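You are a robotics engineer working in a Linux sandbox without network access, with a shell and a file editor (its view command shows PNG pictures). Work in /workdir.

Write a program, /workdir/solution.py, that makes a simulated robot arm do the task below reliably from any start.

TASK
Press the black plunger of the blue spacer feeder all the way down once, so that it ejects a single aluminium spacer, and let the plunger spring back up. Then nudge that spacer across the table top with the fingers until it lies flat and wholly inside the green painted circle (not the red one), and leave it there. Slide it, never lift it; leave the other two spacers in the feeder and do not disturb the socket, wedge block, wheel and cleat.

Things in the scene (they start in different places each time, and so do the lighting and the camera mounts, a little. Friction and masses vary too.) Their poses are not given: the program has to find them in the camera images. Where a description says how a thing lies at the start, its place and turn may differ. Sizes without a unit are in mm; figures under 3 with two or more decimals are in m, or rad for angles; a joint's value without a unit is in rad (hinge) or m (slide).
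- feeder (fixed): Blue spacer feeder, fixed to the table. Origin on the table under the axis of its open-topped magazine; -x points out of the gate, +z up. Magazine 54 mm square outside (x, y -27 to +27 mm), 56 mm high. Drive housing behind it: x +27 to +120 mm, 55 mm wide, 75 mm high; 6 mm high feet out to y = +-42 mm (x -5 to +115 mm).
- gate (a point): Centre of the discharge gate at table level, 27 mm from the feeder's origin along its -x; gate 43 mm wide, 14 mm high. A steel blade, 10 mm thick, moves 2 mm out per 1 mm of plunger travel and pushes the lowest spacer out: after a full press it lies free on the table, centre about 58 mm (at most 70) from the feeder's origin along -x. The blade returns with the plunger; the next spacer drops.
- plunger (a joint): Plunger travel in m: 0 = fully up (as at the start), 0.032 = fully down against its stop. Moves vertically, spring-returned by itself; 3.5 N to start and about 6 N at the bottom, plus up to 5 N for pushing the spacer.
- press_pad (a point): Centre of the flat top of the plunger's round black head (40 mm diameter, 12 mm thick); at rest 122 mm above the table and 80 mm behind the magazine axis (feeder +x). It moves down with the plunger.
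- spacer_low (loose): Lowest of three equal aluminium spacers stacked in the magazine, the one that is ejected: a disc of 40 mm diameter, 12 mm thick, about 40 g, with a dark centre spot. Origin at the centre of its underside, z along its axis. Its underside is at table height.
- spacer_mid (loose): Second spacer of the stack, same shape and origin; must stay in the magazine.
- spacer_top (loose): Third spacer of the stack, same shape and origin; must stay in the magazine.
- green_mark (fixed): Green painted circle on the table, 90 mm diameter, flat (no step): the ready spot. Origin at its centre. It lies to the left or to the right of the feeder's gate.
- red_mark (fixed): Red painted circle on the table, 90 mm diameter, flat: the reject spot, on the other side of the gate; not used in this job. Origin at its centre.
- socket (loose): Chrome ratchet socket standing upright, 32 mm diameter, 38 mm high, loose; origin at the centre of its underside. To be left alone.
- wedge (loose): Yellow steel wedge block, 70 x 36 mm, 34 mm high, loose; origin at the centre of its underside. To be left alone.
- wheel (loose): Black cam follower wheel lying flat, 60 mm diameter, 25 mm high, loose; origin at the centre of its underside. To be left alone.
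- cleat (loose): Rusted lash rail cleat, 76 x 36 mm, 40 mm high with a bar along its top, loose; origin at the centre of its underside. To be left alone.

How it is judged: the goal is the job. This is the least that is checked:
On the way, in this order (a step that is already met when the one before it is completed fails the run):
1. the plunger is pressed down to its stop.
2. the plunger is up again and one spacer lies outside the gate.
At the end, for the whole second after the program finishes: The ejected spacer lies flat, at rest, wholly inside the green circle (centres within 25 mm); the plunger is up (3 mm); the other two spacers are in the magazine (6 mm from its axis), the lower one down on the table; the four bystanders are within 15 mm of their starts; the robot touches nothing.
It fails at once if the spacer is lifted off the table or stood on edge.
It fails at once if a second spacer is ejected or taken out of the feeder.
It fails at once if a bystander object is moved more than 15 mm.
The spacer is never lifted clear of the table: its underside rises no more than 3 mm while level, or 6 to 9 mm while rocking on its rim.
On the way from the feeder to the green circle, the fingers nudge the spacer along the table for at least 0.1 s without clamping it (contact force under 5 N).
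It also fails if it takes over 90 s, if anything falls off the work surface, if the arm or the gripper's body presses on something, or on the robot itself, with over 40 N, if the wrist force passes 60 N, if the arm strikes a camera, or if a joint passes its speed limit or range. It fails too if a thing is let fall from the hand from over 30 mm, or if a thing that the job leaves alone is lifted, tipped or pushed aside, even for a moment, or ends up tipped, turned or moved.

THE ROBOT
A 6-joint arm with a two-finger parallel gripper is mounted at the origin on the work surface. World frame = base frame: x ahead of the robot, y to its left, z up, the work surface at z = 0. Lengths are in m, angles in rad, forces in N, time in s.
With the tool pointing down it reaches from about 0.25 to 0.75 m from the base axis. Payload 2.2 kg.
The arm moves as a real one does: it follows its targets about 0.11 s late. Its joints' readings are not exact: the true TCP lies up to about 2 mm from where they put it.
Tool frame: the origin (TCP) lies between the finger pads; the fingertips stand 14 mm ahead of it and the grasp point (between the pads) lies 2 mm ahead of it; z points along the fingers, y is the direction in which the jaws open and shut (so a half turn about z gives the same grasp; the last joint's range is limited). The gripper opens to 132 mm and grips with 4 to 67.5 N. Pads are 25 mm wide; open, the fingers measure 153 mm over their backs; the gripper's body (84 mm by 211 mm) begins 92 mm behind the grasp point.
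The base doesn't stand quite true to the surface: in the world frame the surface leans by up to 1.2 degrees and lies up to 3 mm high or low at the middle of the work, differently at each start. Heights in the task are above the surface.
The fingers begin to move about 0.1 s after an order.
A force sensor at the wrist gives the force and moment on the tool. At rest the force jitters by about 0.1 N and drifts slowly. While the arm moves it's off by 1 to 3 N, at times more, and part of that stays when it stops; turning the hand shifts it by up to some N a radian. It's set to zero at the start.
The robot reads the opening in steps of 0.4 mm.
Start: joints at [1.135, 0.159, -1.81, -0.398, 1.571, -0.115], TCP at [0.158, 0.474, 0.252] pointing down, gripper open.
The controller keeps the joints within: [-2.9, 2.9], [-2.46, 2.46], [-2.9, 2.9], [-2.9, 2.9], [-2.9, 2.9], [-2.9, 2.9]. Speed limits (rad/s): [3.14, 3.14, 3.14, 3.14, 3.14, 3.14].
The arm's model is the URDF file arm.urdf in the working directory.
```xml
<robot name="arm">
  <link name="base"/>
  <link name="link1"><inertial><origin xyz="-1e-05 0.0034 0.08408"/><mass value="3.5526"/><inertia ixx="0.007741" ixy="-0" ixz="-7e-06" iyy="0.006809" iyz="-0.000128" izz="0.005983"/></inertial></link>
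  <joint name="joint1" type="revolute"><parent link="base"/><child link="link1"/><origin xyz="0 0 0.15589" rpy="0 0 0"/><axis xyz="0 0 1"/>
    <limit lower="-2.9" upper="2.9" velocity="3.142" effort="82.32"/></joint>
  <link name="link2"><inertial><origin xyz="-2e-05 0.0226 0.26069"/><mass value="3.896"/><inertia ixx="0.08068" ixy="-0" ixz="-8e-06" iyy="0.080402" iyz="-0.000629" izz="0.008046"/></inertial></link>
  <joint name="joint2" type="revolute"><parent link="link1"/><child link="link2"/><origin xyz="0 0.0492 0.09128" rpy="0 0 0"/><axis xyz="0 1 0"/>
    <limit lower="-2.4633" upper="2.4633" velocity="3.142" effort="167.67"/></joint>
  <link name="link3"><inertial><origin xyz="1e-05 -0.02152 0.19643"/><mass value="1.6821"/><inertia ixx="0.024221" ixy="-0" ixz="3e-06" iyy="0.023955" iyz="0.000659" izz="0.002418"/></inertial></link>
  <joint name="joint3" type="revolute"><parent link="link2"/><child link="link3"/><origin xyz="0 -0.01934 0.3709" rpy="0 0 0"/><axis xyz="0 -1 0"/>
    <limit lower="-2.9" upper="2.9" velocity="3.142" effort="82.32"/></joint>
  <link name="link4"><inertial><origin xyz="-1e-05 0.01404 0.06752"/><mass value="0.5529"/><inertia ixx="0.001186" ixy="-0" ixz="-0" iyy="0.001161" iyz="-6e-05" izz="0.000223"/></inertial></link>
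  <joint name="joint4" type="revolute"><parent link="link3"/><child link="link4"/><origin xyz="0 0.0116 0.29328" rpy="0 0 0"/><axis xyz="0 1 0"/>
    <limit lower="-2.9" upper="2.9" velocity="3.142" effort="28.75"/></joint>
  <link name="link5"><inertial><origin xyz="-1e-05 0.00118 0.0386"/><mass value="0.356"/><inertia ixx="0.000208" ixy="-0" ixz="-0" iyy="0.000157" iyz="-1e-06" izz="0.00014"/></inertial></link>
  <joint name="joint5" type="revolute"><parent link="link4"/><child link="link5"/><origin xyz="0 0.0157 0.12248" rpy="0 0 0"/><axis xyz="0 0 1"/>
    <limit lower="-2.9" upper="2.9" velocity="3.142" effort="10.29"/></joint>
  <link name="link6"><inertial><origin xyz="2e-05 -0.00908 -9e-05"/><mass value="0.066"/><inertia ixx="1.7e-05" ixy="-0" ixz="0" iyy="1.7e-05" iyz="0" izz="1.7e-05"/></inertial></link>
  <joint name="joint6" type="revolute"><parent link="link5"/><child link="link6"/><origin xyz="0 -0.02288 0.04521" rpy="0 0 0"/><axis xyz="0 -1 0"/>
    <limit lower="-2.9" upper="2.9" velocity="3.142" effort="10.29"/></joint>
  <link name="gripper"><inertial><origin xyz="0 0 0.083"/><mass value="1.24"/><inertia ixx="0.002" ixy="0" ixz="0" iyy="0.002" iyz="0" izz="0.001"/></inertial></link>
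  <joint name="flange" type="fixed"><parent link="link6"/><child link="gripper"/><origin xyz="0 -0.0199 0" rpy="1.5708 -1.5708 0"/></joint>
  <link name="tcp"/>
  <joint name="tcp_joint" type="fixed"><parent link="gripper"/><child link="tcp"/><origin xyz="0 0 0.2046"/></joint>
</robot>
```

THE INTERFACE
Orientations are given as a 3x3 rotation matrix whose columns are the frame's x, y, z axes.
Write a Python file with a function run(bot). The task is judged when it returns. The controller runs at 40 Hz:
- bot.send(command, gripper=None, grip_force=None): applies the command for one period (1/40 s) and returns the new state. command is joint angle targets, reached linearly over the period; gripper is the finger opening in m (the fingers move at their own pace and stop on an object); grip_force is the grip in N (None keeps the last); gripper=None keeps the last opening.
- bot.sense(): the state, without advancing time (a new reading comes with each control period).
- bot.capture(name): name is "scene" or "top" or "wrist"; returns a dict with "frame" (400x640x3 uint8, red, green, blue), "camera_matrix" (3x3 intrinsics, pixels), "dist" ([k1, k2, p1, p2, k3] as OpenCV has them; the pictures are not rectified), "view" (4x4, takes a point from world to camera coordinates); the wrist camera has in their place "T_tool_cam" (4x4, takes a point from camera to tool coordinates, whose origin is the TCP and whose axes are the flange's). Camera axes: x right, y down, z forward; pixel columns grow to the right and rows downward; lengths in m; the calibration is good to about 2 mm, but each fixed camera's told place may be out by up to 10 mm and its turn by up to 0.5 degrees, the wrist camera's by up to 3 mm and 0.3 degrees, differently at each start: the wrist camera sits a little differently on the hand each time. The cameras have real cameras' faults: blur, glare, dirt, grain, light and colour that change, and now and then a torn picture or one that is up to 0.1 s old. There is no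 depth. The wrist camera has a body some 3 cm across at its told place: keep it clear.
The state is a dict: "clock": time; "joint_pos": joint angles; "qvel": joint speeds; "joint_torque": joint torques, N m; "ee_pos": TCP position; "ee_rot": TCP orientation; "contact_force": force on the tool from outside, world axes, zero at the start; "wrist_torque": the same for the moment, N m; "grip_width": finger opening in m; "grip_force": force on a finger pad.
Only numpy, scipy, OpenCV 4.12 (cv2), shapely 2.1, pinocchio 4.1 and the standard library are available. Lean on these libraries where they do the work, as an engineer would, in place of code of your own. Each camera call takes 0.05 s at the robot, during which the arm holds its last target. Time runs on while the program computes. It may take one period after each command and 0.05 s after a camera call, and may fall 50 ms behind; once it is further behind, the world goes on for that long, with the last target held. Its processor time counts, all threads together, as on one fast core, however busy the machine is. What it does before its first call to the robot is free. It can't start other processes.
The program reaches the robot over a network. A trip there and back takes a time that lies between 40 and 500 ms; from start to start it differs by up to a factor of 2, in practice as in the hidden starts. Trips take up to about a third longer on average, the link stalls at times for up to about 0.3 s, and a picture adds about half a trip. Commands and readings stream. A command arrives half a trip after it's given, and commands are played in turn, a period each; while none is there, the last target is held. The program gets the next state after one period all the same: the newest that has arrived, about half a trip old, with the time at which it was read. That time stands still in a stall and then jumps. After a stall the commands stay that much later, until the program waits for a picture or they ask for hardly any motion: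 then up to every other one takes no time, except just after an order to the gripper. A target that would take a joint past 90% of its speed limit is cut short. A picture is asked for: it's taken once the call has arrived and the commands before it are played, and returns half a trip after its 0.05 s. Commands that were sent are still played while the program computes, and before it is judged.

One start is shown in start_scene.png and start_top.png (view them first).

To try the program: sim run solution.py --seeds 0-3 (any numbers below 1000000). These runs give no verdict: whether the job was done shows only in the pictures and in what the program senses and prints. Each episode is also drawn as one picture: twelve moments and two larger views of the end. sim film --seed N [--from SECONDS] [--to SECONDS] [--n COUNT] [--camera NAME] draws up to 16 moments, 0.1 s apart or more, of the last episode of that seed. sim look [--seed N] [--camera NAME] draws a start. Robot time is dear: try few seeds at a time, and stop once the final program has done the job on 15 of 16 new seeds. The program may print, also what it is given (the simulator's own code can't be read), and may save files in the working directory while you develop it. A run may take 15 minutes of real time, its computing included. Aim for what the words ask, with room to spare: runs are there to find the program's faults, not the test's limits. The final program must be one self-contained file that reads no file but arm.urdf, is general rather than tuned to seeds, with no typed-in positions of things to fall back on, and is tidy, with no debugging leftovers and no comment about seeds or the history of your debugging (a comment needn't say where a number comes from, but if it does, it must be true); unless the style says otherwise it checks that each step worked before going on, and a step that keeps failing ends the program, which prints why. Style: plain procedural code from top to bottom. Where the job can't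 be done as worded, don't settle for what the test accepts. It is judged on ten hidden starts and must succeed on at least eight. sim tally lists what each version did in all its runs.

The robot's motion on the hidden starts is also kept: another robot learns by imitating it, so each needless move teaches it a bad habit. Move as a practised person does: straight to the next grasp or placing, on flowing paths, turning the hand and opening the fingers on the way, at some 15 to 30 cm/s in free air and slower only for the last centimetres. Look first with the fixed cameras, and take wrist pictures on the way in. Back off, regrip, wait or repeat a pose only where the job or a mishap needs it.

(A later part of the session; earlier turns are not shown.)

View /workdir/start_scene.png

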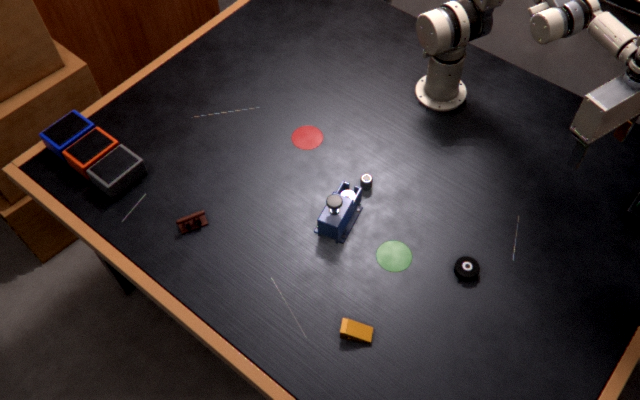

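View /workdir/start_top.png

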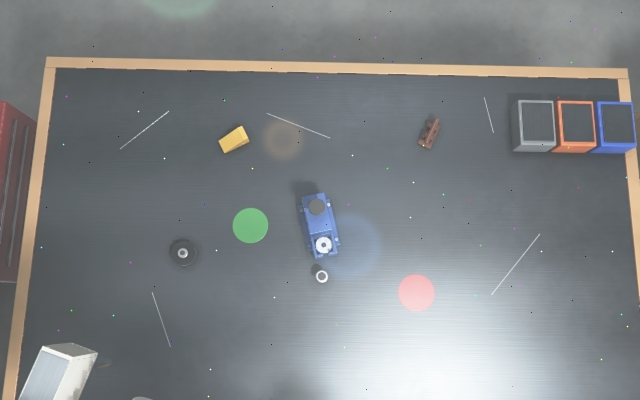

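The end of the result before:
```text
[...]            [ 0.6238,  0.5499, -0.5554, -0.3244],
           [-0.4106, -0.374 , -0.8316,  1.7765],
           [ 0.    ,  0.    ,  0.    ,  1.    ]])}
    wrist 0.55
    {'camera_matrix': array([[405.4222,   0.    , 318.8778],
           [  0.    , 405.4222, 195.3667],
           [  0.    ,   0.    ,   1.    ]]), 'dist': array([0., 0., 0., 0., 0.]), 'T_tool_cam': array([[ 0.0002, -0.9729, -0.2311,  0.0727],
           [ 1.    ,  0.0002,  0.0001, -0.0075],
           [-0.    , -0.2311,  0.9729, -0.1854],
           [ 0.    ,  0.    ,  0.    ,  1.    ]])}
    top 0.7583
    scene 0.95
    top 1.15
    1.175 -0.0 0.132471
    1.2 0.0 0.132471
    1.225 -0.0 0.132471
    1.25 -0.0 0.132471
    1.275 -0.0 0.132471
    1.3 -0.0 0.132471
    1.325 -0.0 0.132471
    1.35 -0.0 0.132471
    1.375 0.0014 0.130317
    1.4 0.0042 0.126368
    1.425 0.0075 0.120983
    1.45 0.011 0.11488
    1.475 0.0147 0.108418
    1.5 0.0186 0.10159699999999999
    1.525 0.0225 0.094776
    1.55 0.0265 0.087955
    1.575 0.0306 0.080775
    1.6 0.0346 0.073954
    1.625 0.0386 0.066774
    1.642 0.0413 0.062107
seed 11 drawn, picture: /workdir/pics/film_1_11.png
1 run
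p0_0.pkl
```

```bash
cd /workdir; python3 -c "
import cv2,numpy as np,pickle
d=pickle.load(open('data/p0_0.pkl','rb'))
ims=[c['frame'][...,::-1] for n,c in d]
cv2.imwrite('m0.png',np.vstack([np.hstack(ims[:3]),np.hstack(ims[3:])]))
"
for s in $(seq 0 23); do sim look --seed $s --camera scene; done >/dev/null
python3 -c "
import cv2,numpy as np
ims=[cv2.imread(f'pics/look_{i}.png')[80:340,200:520] for i in range(30,54)]
cv2.imwrite(f'm1.png',np.vstack([np.hstack(ims[r*6:r*6+6]) for r in range(4)]))
"
```

View /workdir/m0.png

View /workdir/m1.png

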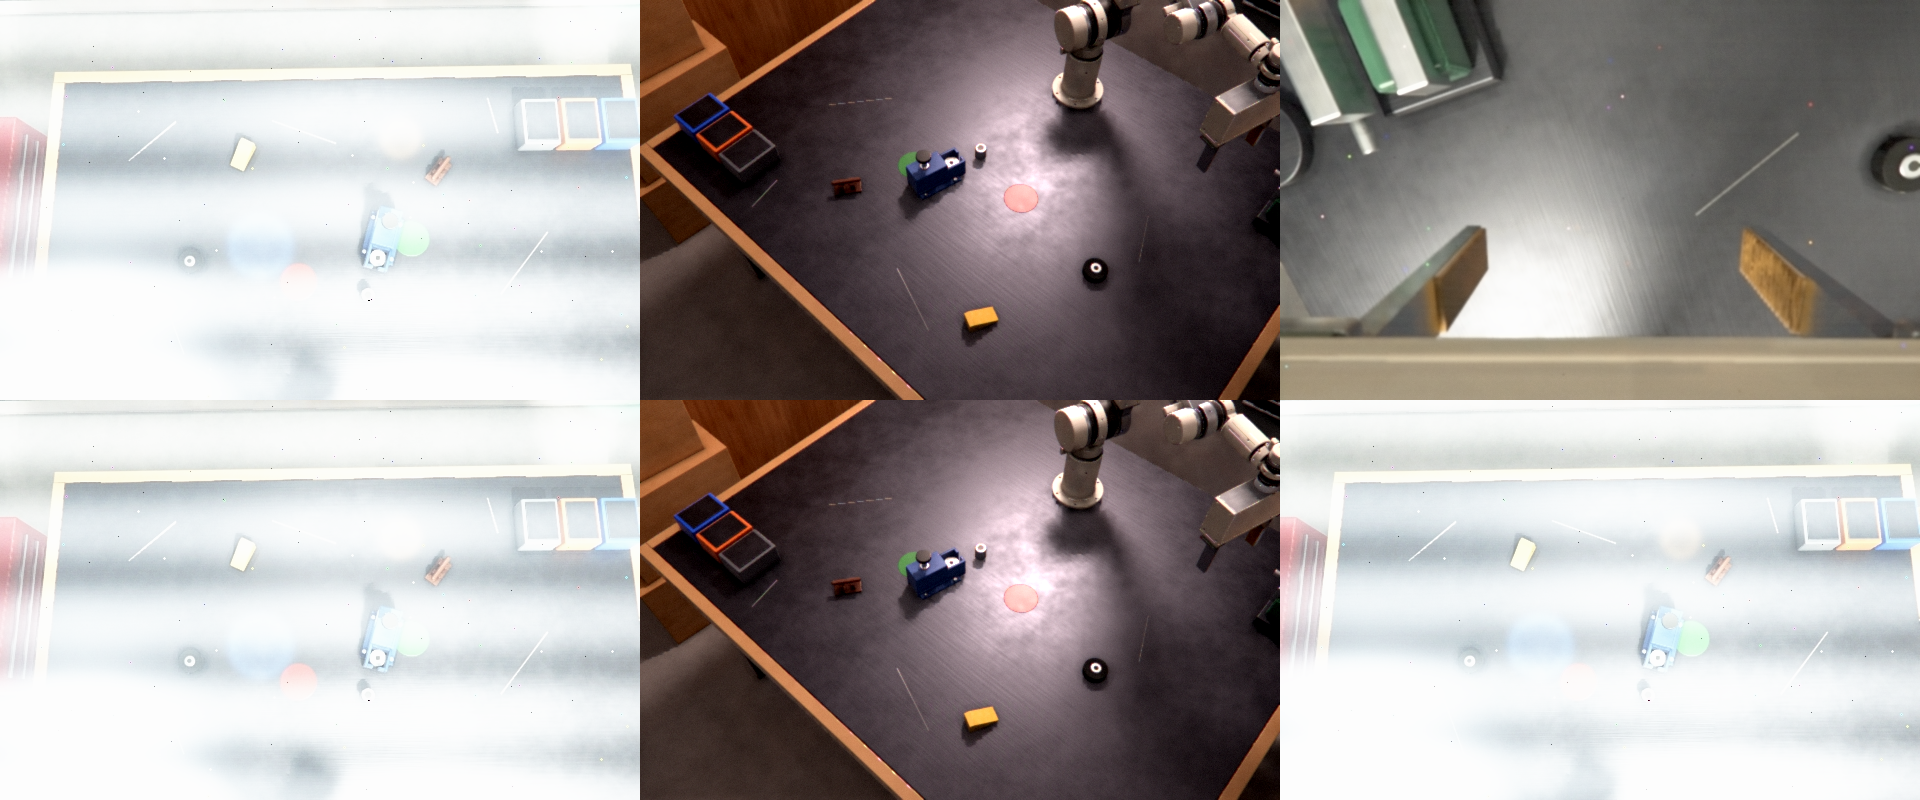

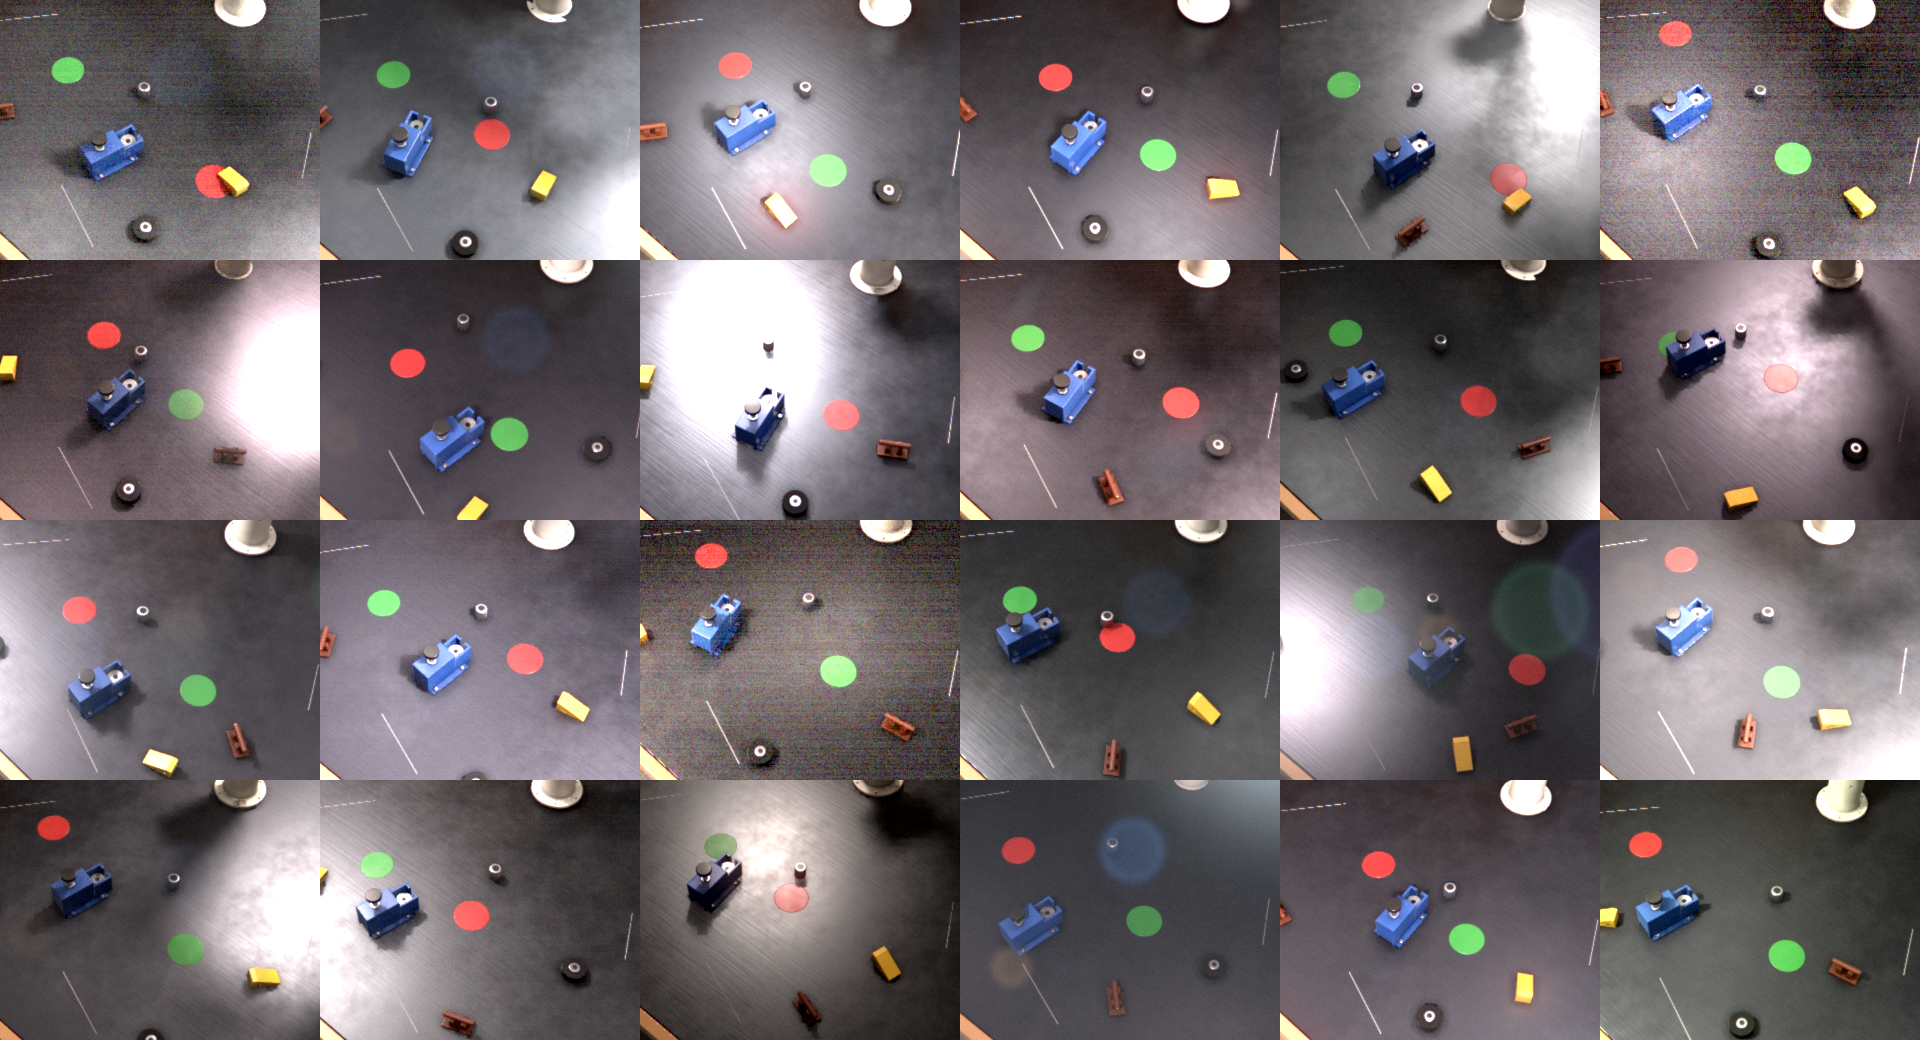

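```bash
cd /workdir; mkdir -p looks; for s in $(seq 0 23); do cp pics/look_$((s+5)).png looks/top_$s.png; cp pics/look_$((s+30)).png looks/scene_$s.png; done
time (for s in $(seq 24 79); do for c in top scene; do f=$(sim look --seed $s --camera $c | sed 's/picture: //'); mv $f looks/${c}_$s.png; done; done)
python3 -c "
import cv2,numpy as np
ims=[cv2.imread(f'looks/top_{i}.png')[130:320,170:470].copy() for i in range(24,80)]
for i,m in enumerate(ims): cv2.putText(m,str(i+24),(2,14),0,.5,(0,0,255),1)
cv2.imwrite(f'm1.png',np.vstack([np.hstack(ims[r*7:r*7+7]) for r in range(8)]))
a=cv2.imread('start_top.png')[180:300,260:380];b=cv2.imread('start_scene.png')[140:260,290:410]
cv2.imwrite('m0.png',cv2.resize(np.hstack([a,b]),None,fx=6,fy=6,interpolation=cv2.INTER_CUBIC))
"
```

View /workdir/m1.png

View /workdir/m0.png

```text

real	2m59.964s
user	0m4.269s
sys	0m1.094s
```

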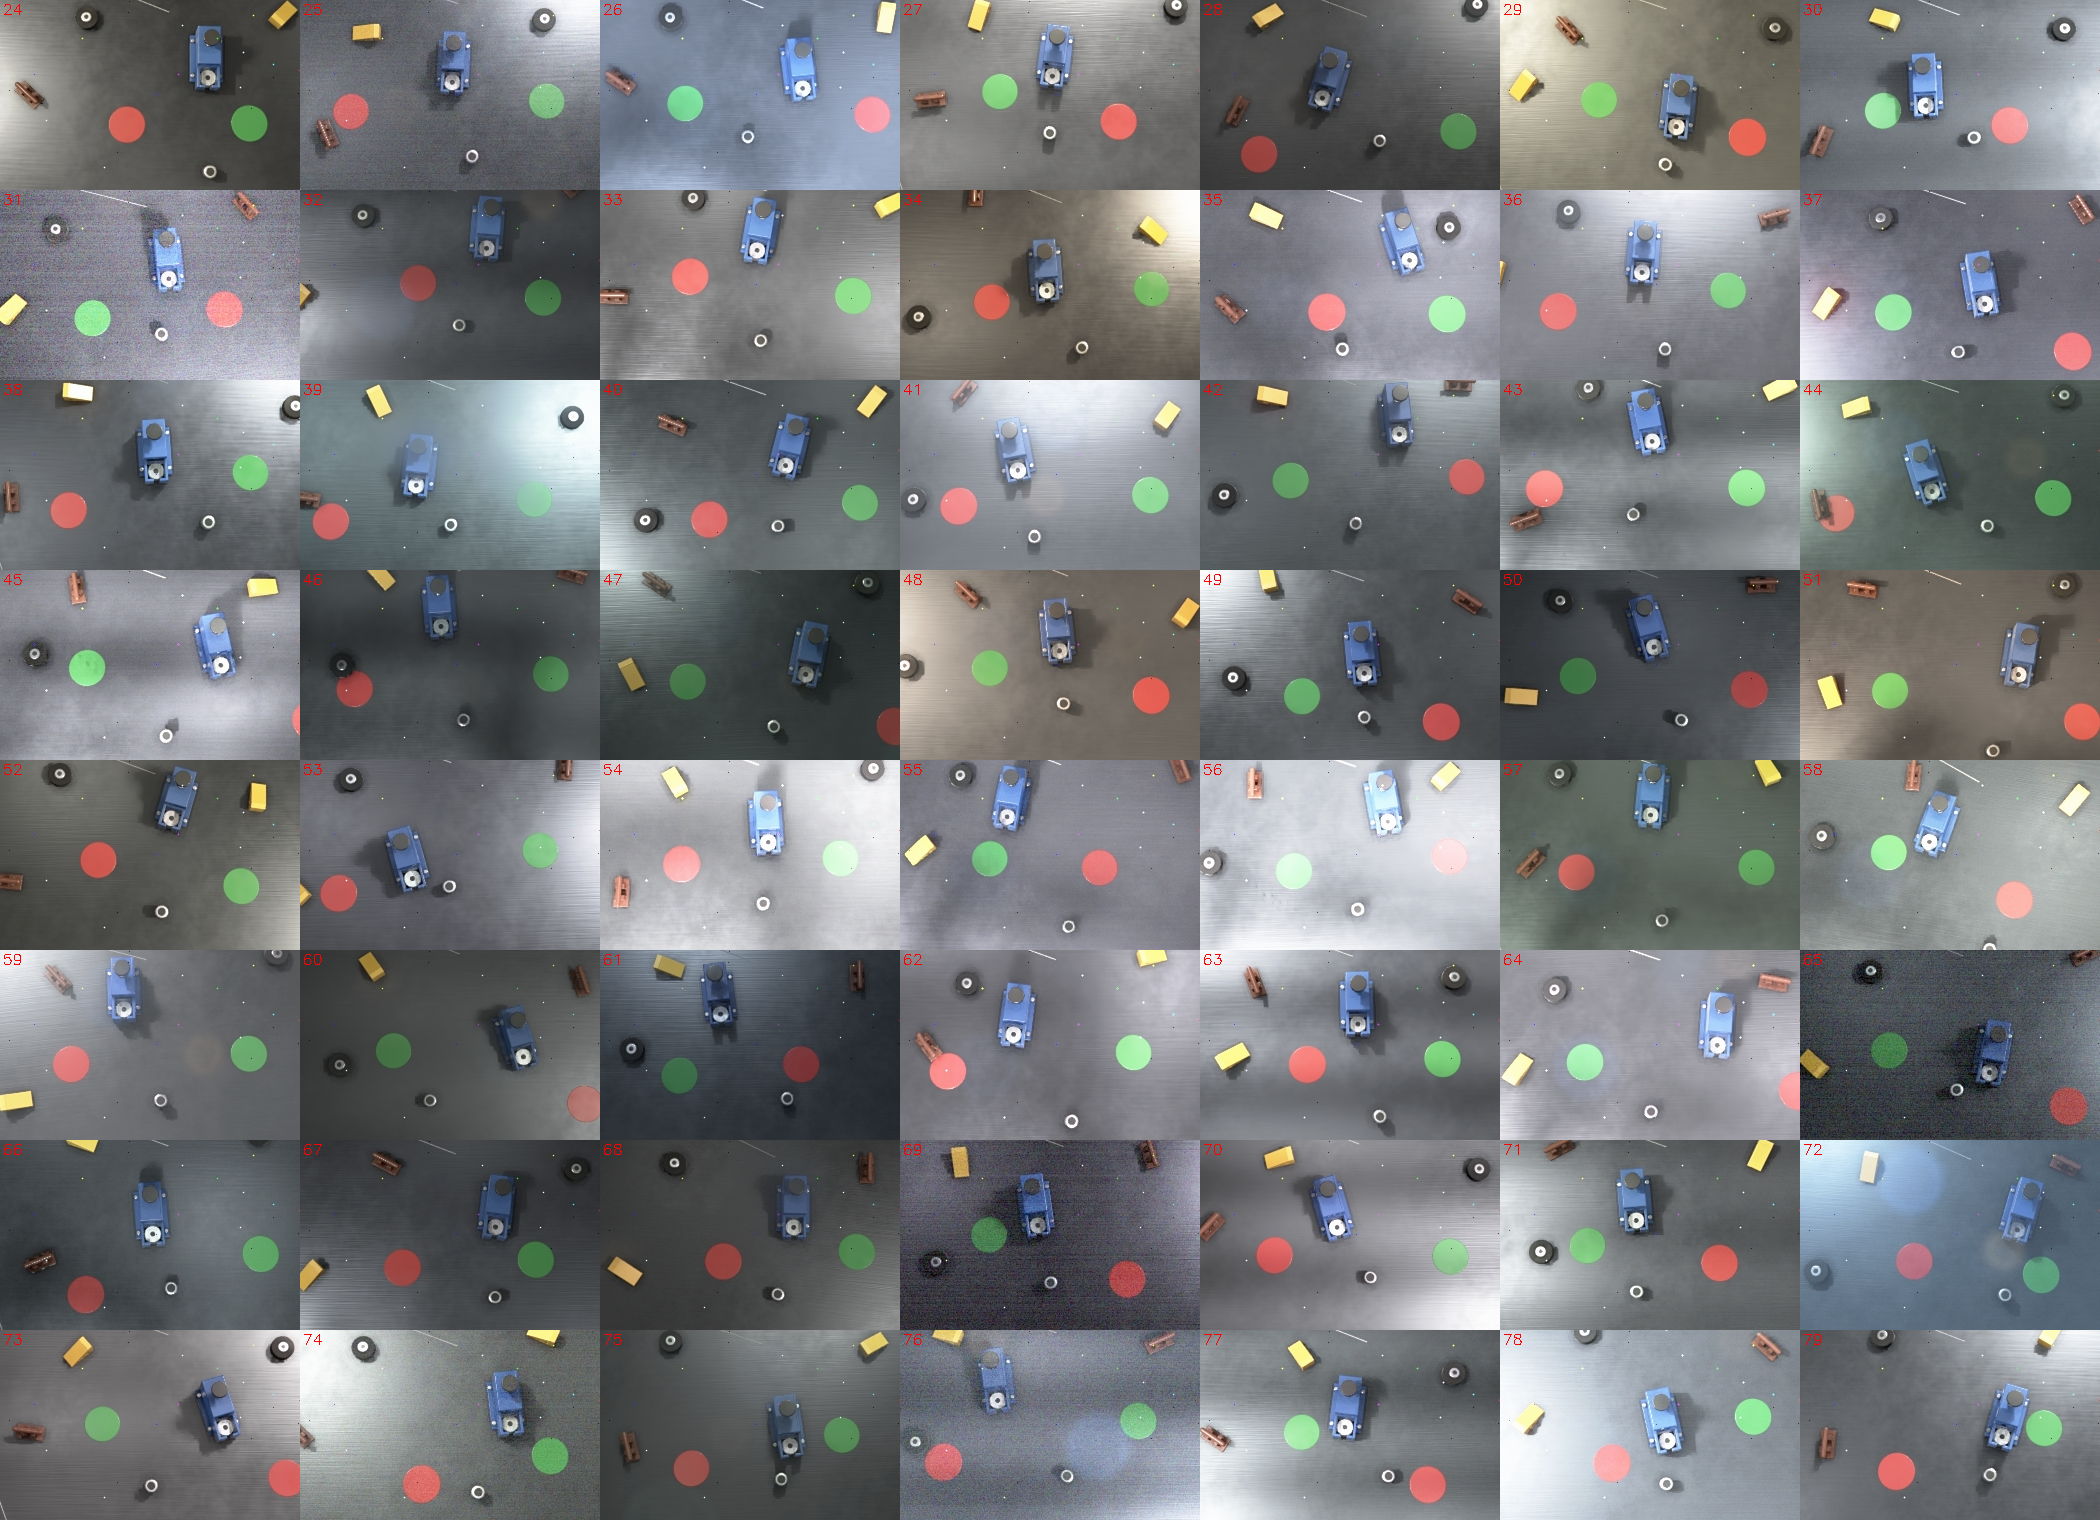

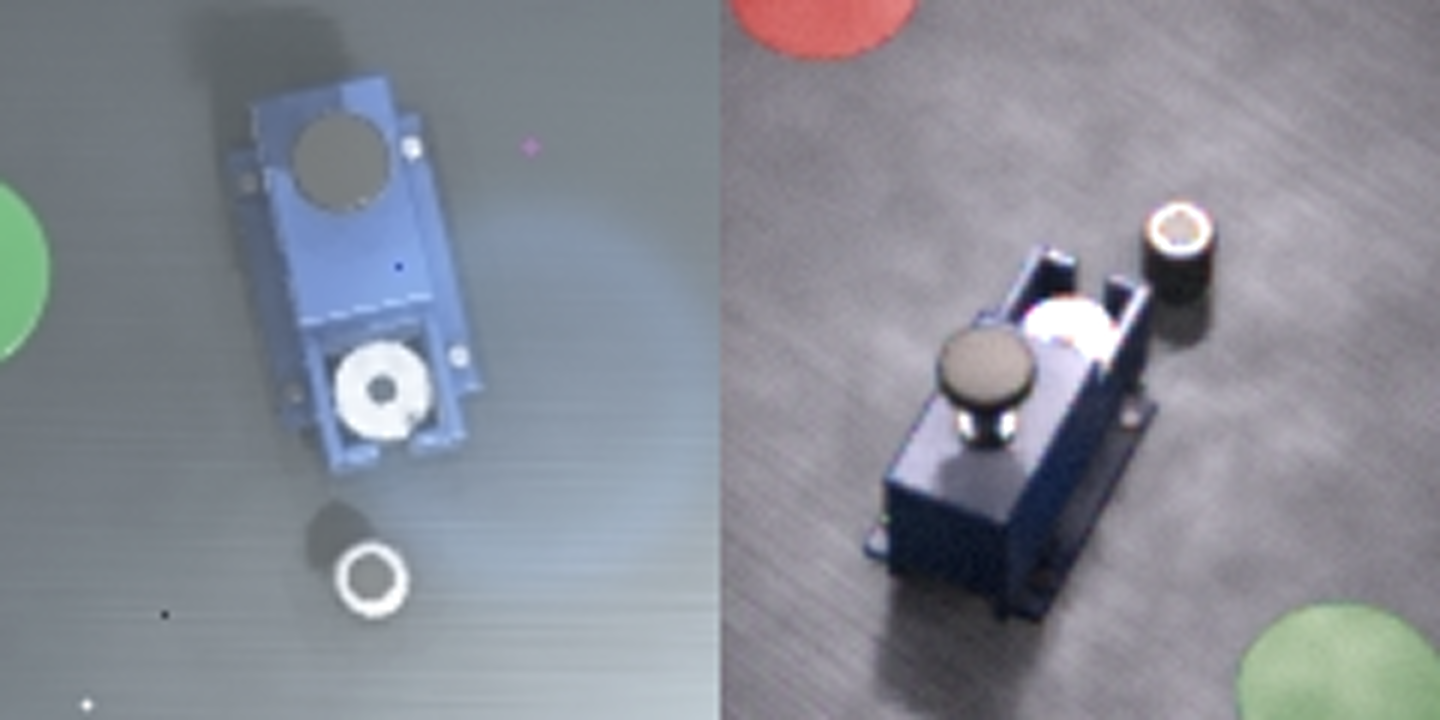

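```bash
cd /workdir; cat > lib.py <<'E'
import cv2
import numpy as np
import pinocchio as pin

cv2.setNumThreads(1)
MARK_R=0.045; SPACER_R=0.020; SPACER_H=0.012; HEAD_R=0.02; HEAD_X=0.08; HEAD_Z=0.122
WORK = (0.20, -0.50, 0.85, 0.50)

def pose(x=0.0, y=0.0, z=0.0, yaw=0.0):
    T = np.eye(4)
    T[:3, :3] = pin.rpy.rpyToMatrix(0.0, 0.0, float(yaw))
    T[:3, 3] = x, y, z
    return T

def apply(T, pts):
    return np.asarray(pts) @ T[:3, :3].T + T[:3, 3]

def box(x0, x1, half, z0, z1):
    return np.array([[x, y, z] for x in (x0, x1) for y in (-half, half) for z in (z0, z1)])

def ring(x, y, z, r, n=24):
    a = np.linspace(0, 2*np.pi, n, endpoint=False)
    return np.column_stack([x + r*np.cos(a), y + r*np.sin(a), np.full(n, z)])

def make_view(name, shot, T):
    K = np.array(shot['camera_matrix'])
    rgb = cv2.undistort(cv2.medianBlur(shot['frame'], 3), K, np.array(shot['dist'])).astype(np.float32)
    return dict(name=name, K=K, T=np.array(T), rgb=rgb)

def project(view, pts):
    p = apply(view['T'], pts) @ view['K'].T
    return p[..., :2] / p[..., 2:]

def channel(rgb, kind):
    r, g, b = cv2.split(rgb)
    grey = (r+g+b)/3
    if kind=='grey': return grey
    scale = 1/(grey+40)
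    if kind=='blue': return (b-r)*scale
    if kind=='green': return (g-(r+b)/2-np.abs(r-b)/2)*scale
    if kind=='red': return (r-(g+b)/2-np.abs(g-b)/2)*scale
    if kind=='warm': return (r-b)*scale

def plan_view(view, image, plane, area, cell):
    x0,y0,x1,y1 = area
    A = np.array([[cell,0,x0],[0,cell,y0],[0,0,0],[0,0,1]])
    H = view['K'] @ (view['T'] @ plane @ A)[:3]
    size = (int(round((x1-x0)/cell))+1, int(round((y1-y0)/cell))+1)
    return cv2.warpPerspective(image, H, size, flags=cv2.INTER_LINEAR|cv2.WARP_INVERSE_MAP, borderMode=cv2.BORDER_REPLICATE)

def match(image, template, floor):
    """normalised correlation, damped where contrast is below floor"""
    t = (template-template.mean()).astype(np.float32); t/=t.std()*t.size
    cov = cv2.filter2D(image,-1,t,borderType=cv2.BORDER_REPLICATE)
    k = t.shape[::-1]
    var = cv2.blur(image*image,k,borderType=cv2.BORDER_REPLICATE)-cv2.blur(image,k,borderType=cv2.BORDER_REPLICATE)**2
    return cov/np.sqrt(np.maximum(var,0)+floor**2)

def bullseye(bands, size, cell):
    a = np.arange(-round(size/cell), round(size/cell)+1)*cell
    r = np.hypot(*np.meshgrid(a,a))
    t = np.zeros_like(r)
    for lo,hi,v in bands: t += v*np.clip((hi-r)/cell+.5,0,1)*(np.clip((r-lo)/cell+.5,0,1) if lo else 1)
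    return t

LOOKS = {
 'green': ('green',0.0,[(0,.045,1)],.058,.02,.004),
 'red': ('red',0.0,[(0,.045,1)],.058,.02,.004),
 'blue': ('blue',0.04,[(0,.05,1)],.085,.04,.004),
 'socket': ('grey',0.038,[(.0105,.016,1)],.02,8,.002),
 'wheel': ('grey',0.025,[(.004,.011,2),(.011,.03,-1)],.036,8,.002),
 'spacer': ('grey',0.036,[(.005,.02,1)],.024,8,.002),
 'warm': ('warm',0.02,[(0,.026,1)],.05,.04,.004),
}
def score_map(view, what, area=WORK, plane=np.eye(4)):
    kind,h,bands,size,floor,cell = LOOKS[what]
    return match(plan_view(view, channel(view['rgb'],kind), plane@pose(z=h), area, cell), bullseye(bands,size,cell), floor), cell

def peak(m, area, cell):
    _,v,_,(i,j)=cv2.minMaxLoc(m)
    return np.array([area[0]+i*cell, area[1]+j*cell]), v
E
cat > t1.py <<'E'
from lib import *
import pickle,time
d=dict(pickle.load(open('data/p0_0.pkl','rb')))
for cam in ['top','scene']:
    ims=[];S=[]
    for s in range(80):
        sh=dict(d[cam]); sh['frame']=cv2.imread(f'looks/{cam}_{s}.png')[...,::-1].copy()
        v=make_view(cam,sh,sh['view']); im=sh['frame'][...,::-1].copy()
        row=[]
        for w,c in zip(LOOKS,[(0,255,0),(0,0,255),(255,0,0),(255,0,255),(255,255,0),(255,255,255),(0,200,255)]):
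            m,cell=score_map(v,w); p,val=peak(m,WORK,cell); row.append(val)
            u=project(v,[[*p,LOOKS[w][1]]])[0].astype(int)
            cv2.drawMarker(im,tuple(map(int,u)),c,cv2.MARKER_SQUARE,26,2)
        S.append(row)
        im=cv2.resize(im[100:350,150:520],None,fx=.56,fy=.56,interpolation=cv2.INTER_AREA);cv2.putText(im,str(s),(2,14),0,.5,(0,0,255),1);ims.append(im)
    cv2.imwrite(f'm_{cam}.png',np.vstack([np.hstack(ims[r*8:r*8+8]) for r in range(10)]))
    S=np.array(S); print(cam,list(LOOKS)); print(np.sort(S,0)[[0,1,2,3,8,40]].round(2)); print(np.argsort(S,0)[:4])
E
time python3 t1.py
```

View /workdir/m_top.png

View /workdir/m_scene.png

```text
top ['green', 'red', 'blue', 'socket', 'wheel', 'spacer', 'warm']
[[0.26 0.84 0.34 0.4  0.38 0.53 0.61]
 [0.88 0.88 0.39 0.62 0.4  0.57 0.62]
 [0.89 0.88 0.5  0.68 0.42 0.64 0.66]
 [0.91 0.88 0.57 0.71 0.45 0.64 0.67]
 [0.94 0.93 0.59 0.74 0.54 0.73 0.68]
 [0.97 0.97 0.64 0.77 0.65 0.83 0.73]]
[[11  0 18 11 37 11 11]
 [54 44 11 70 11 72 43]
 [56 11 56 60 47 63 72]
 [18 18 78 51  0 18  9]]
scene ['green', 'red', 'blue', 'socket', 'wheel', 'spacer', 'warm']
[[0.41 0.83 0.6  0.36 0.3  0.57 0.48]
 [0.46 0.84 0.61 0.48 0.35 0.61 0.6 ]
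 [0.64 0.84 0.61 0.5  0.37 0.63 0.62]
 [0.68 0.85 0.61 0.53 0.39 0.65 0.63]
 [0.9  0.9  0.64 0.58 0.43 0.67 0.66]
 [0.97 0.96 0.68 0.67 0.6  0.71 0.71]]
[[ 8 27 27  8 38 18 44]
 [11 61 16 11 25  8 40]
 [68  0 17 35 40 59 75]
 [76 44 51 20 27 75 43]]

real	0m14.390s
user	0m13.661s
sys	0m0.739s
```

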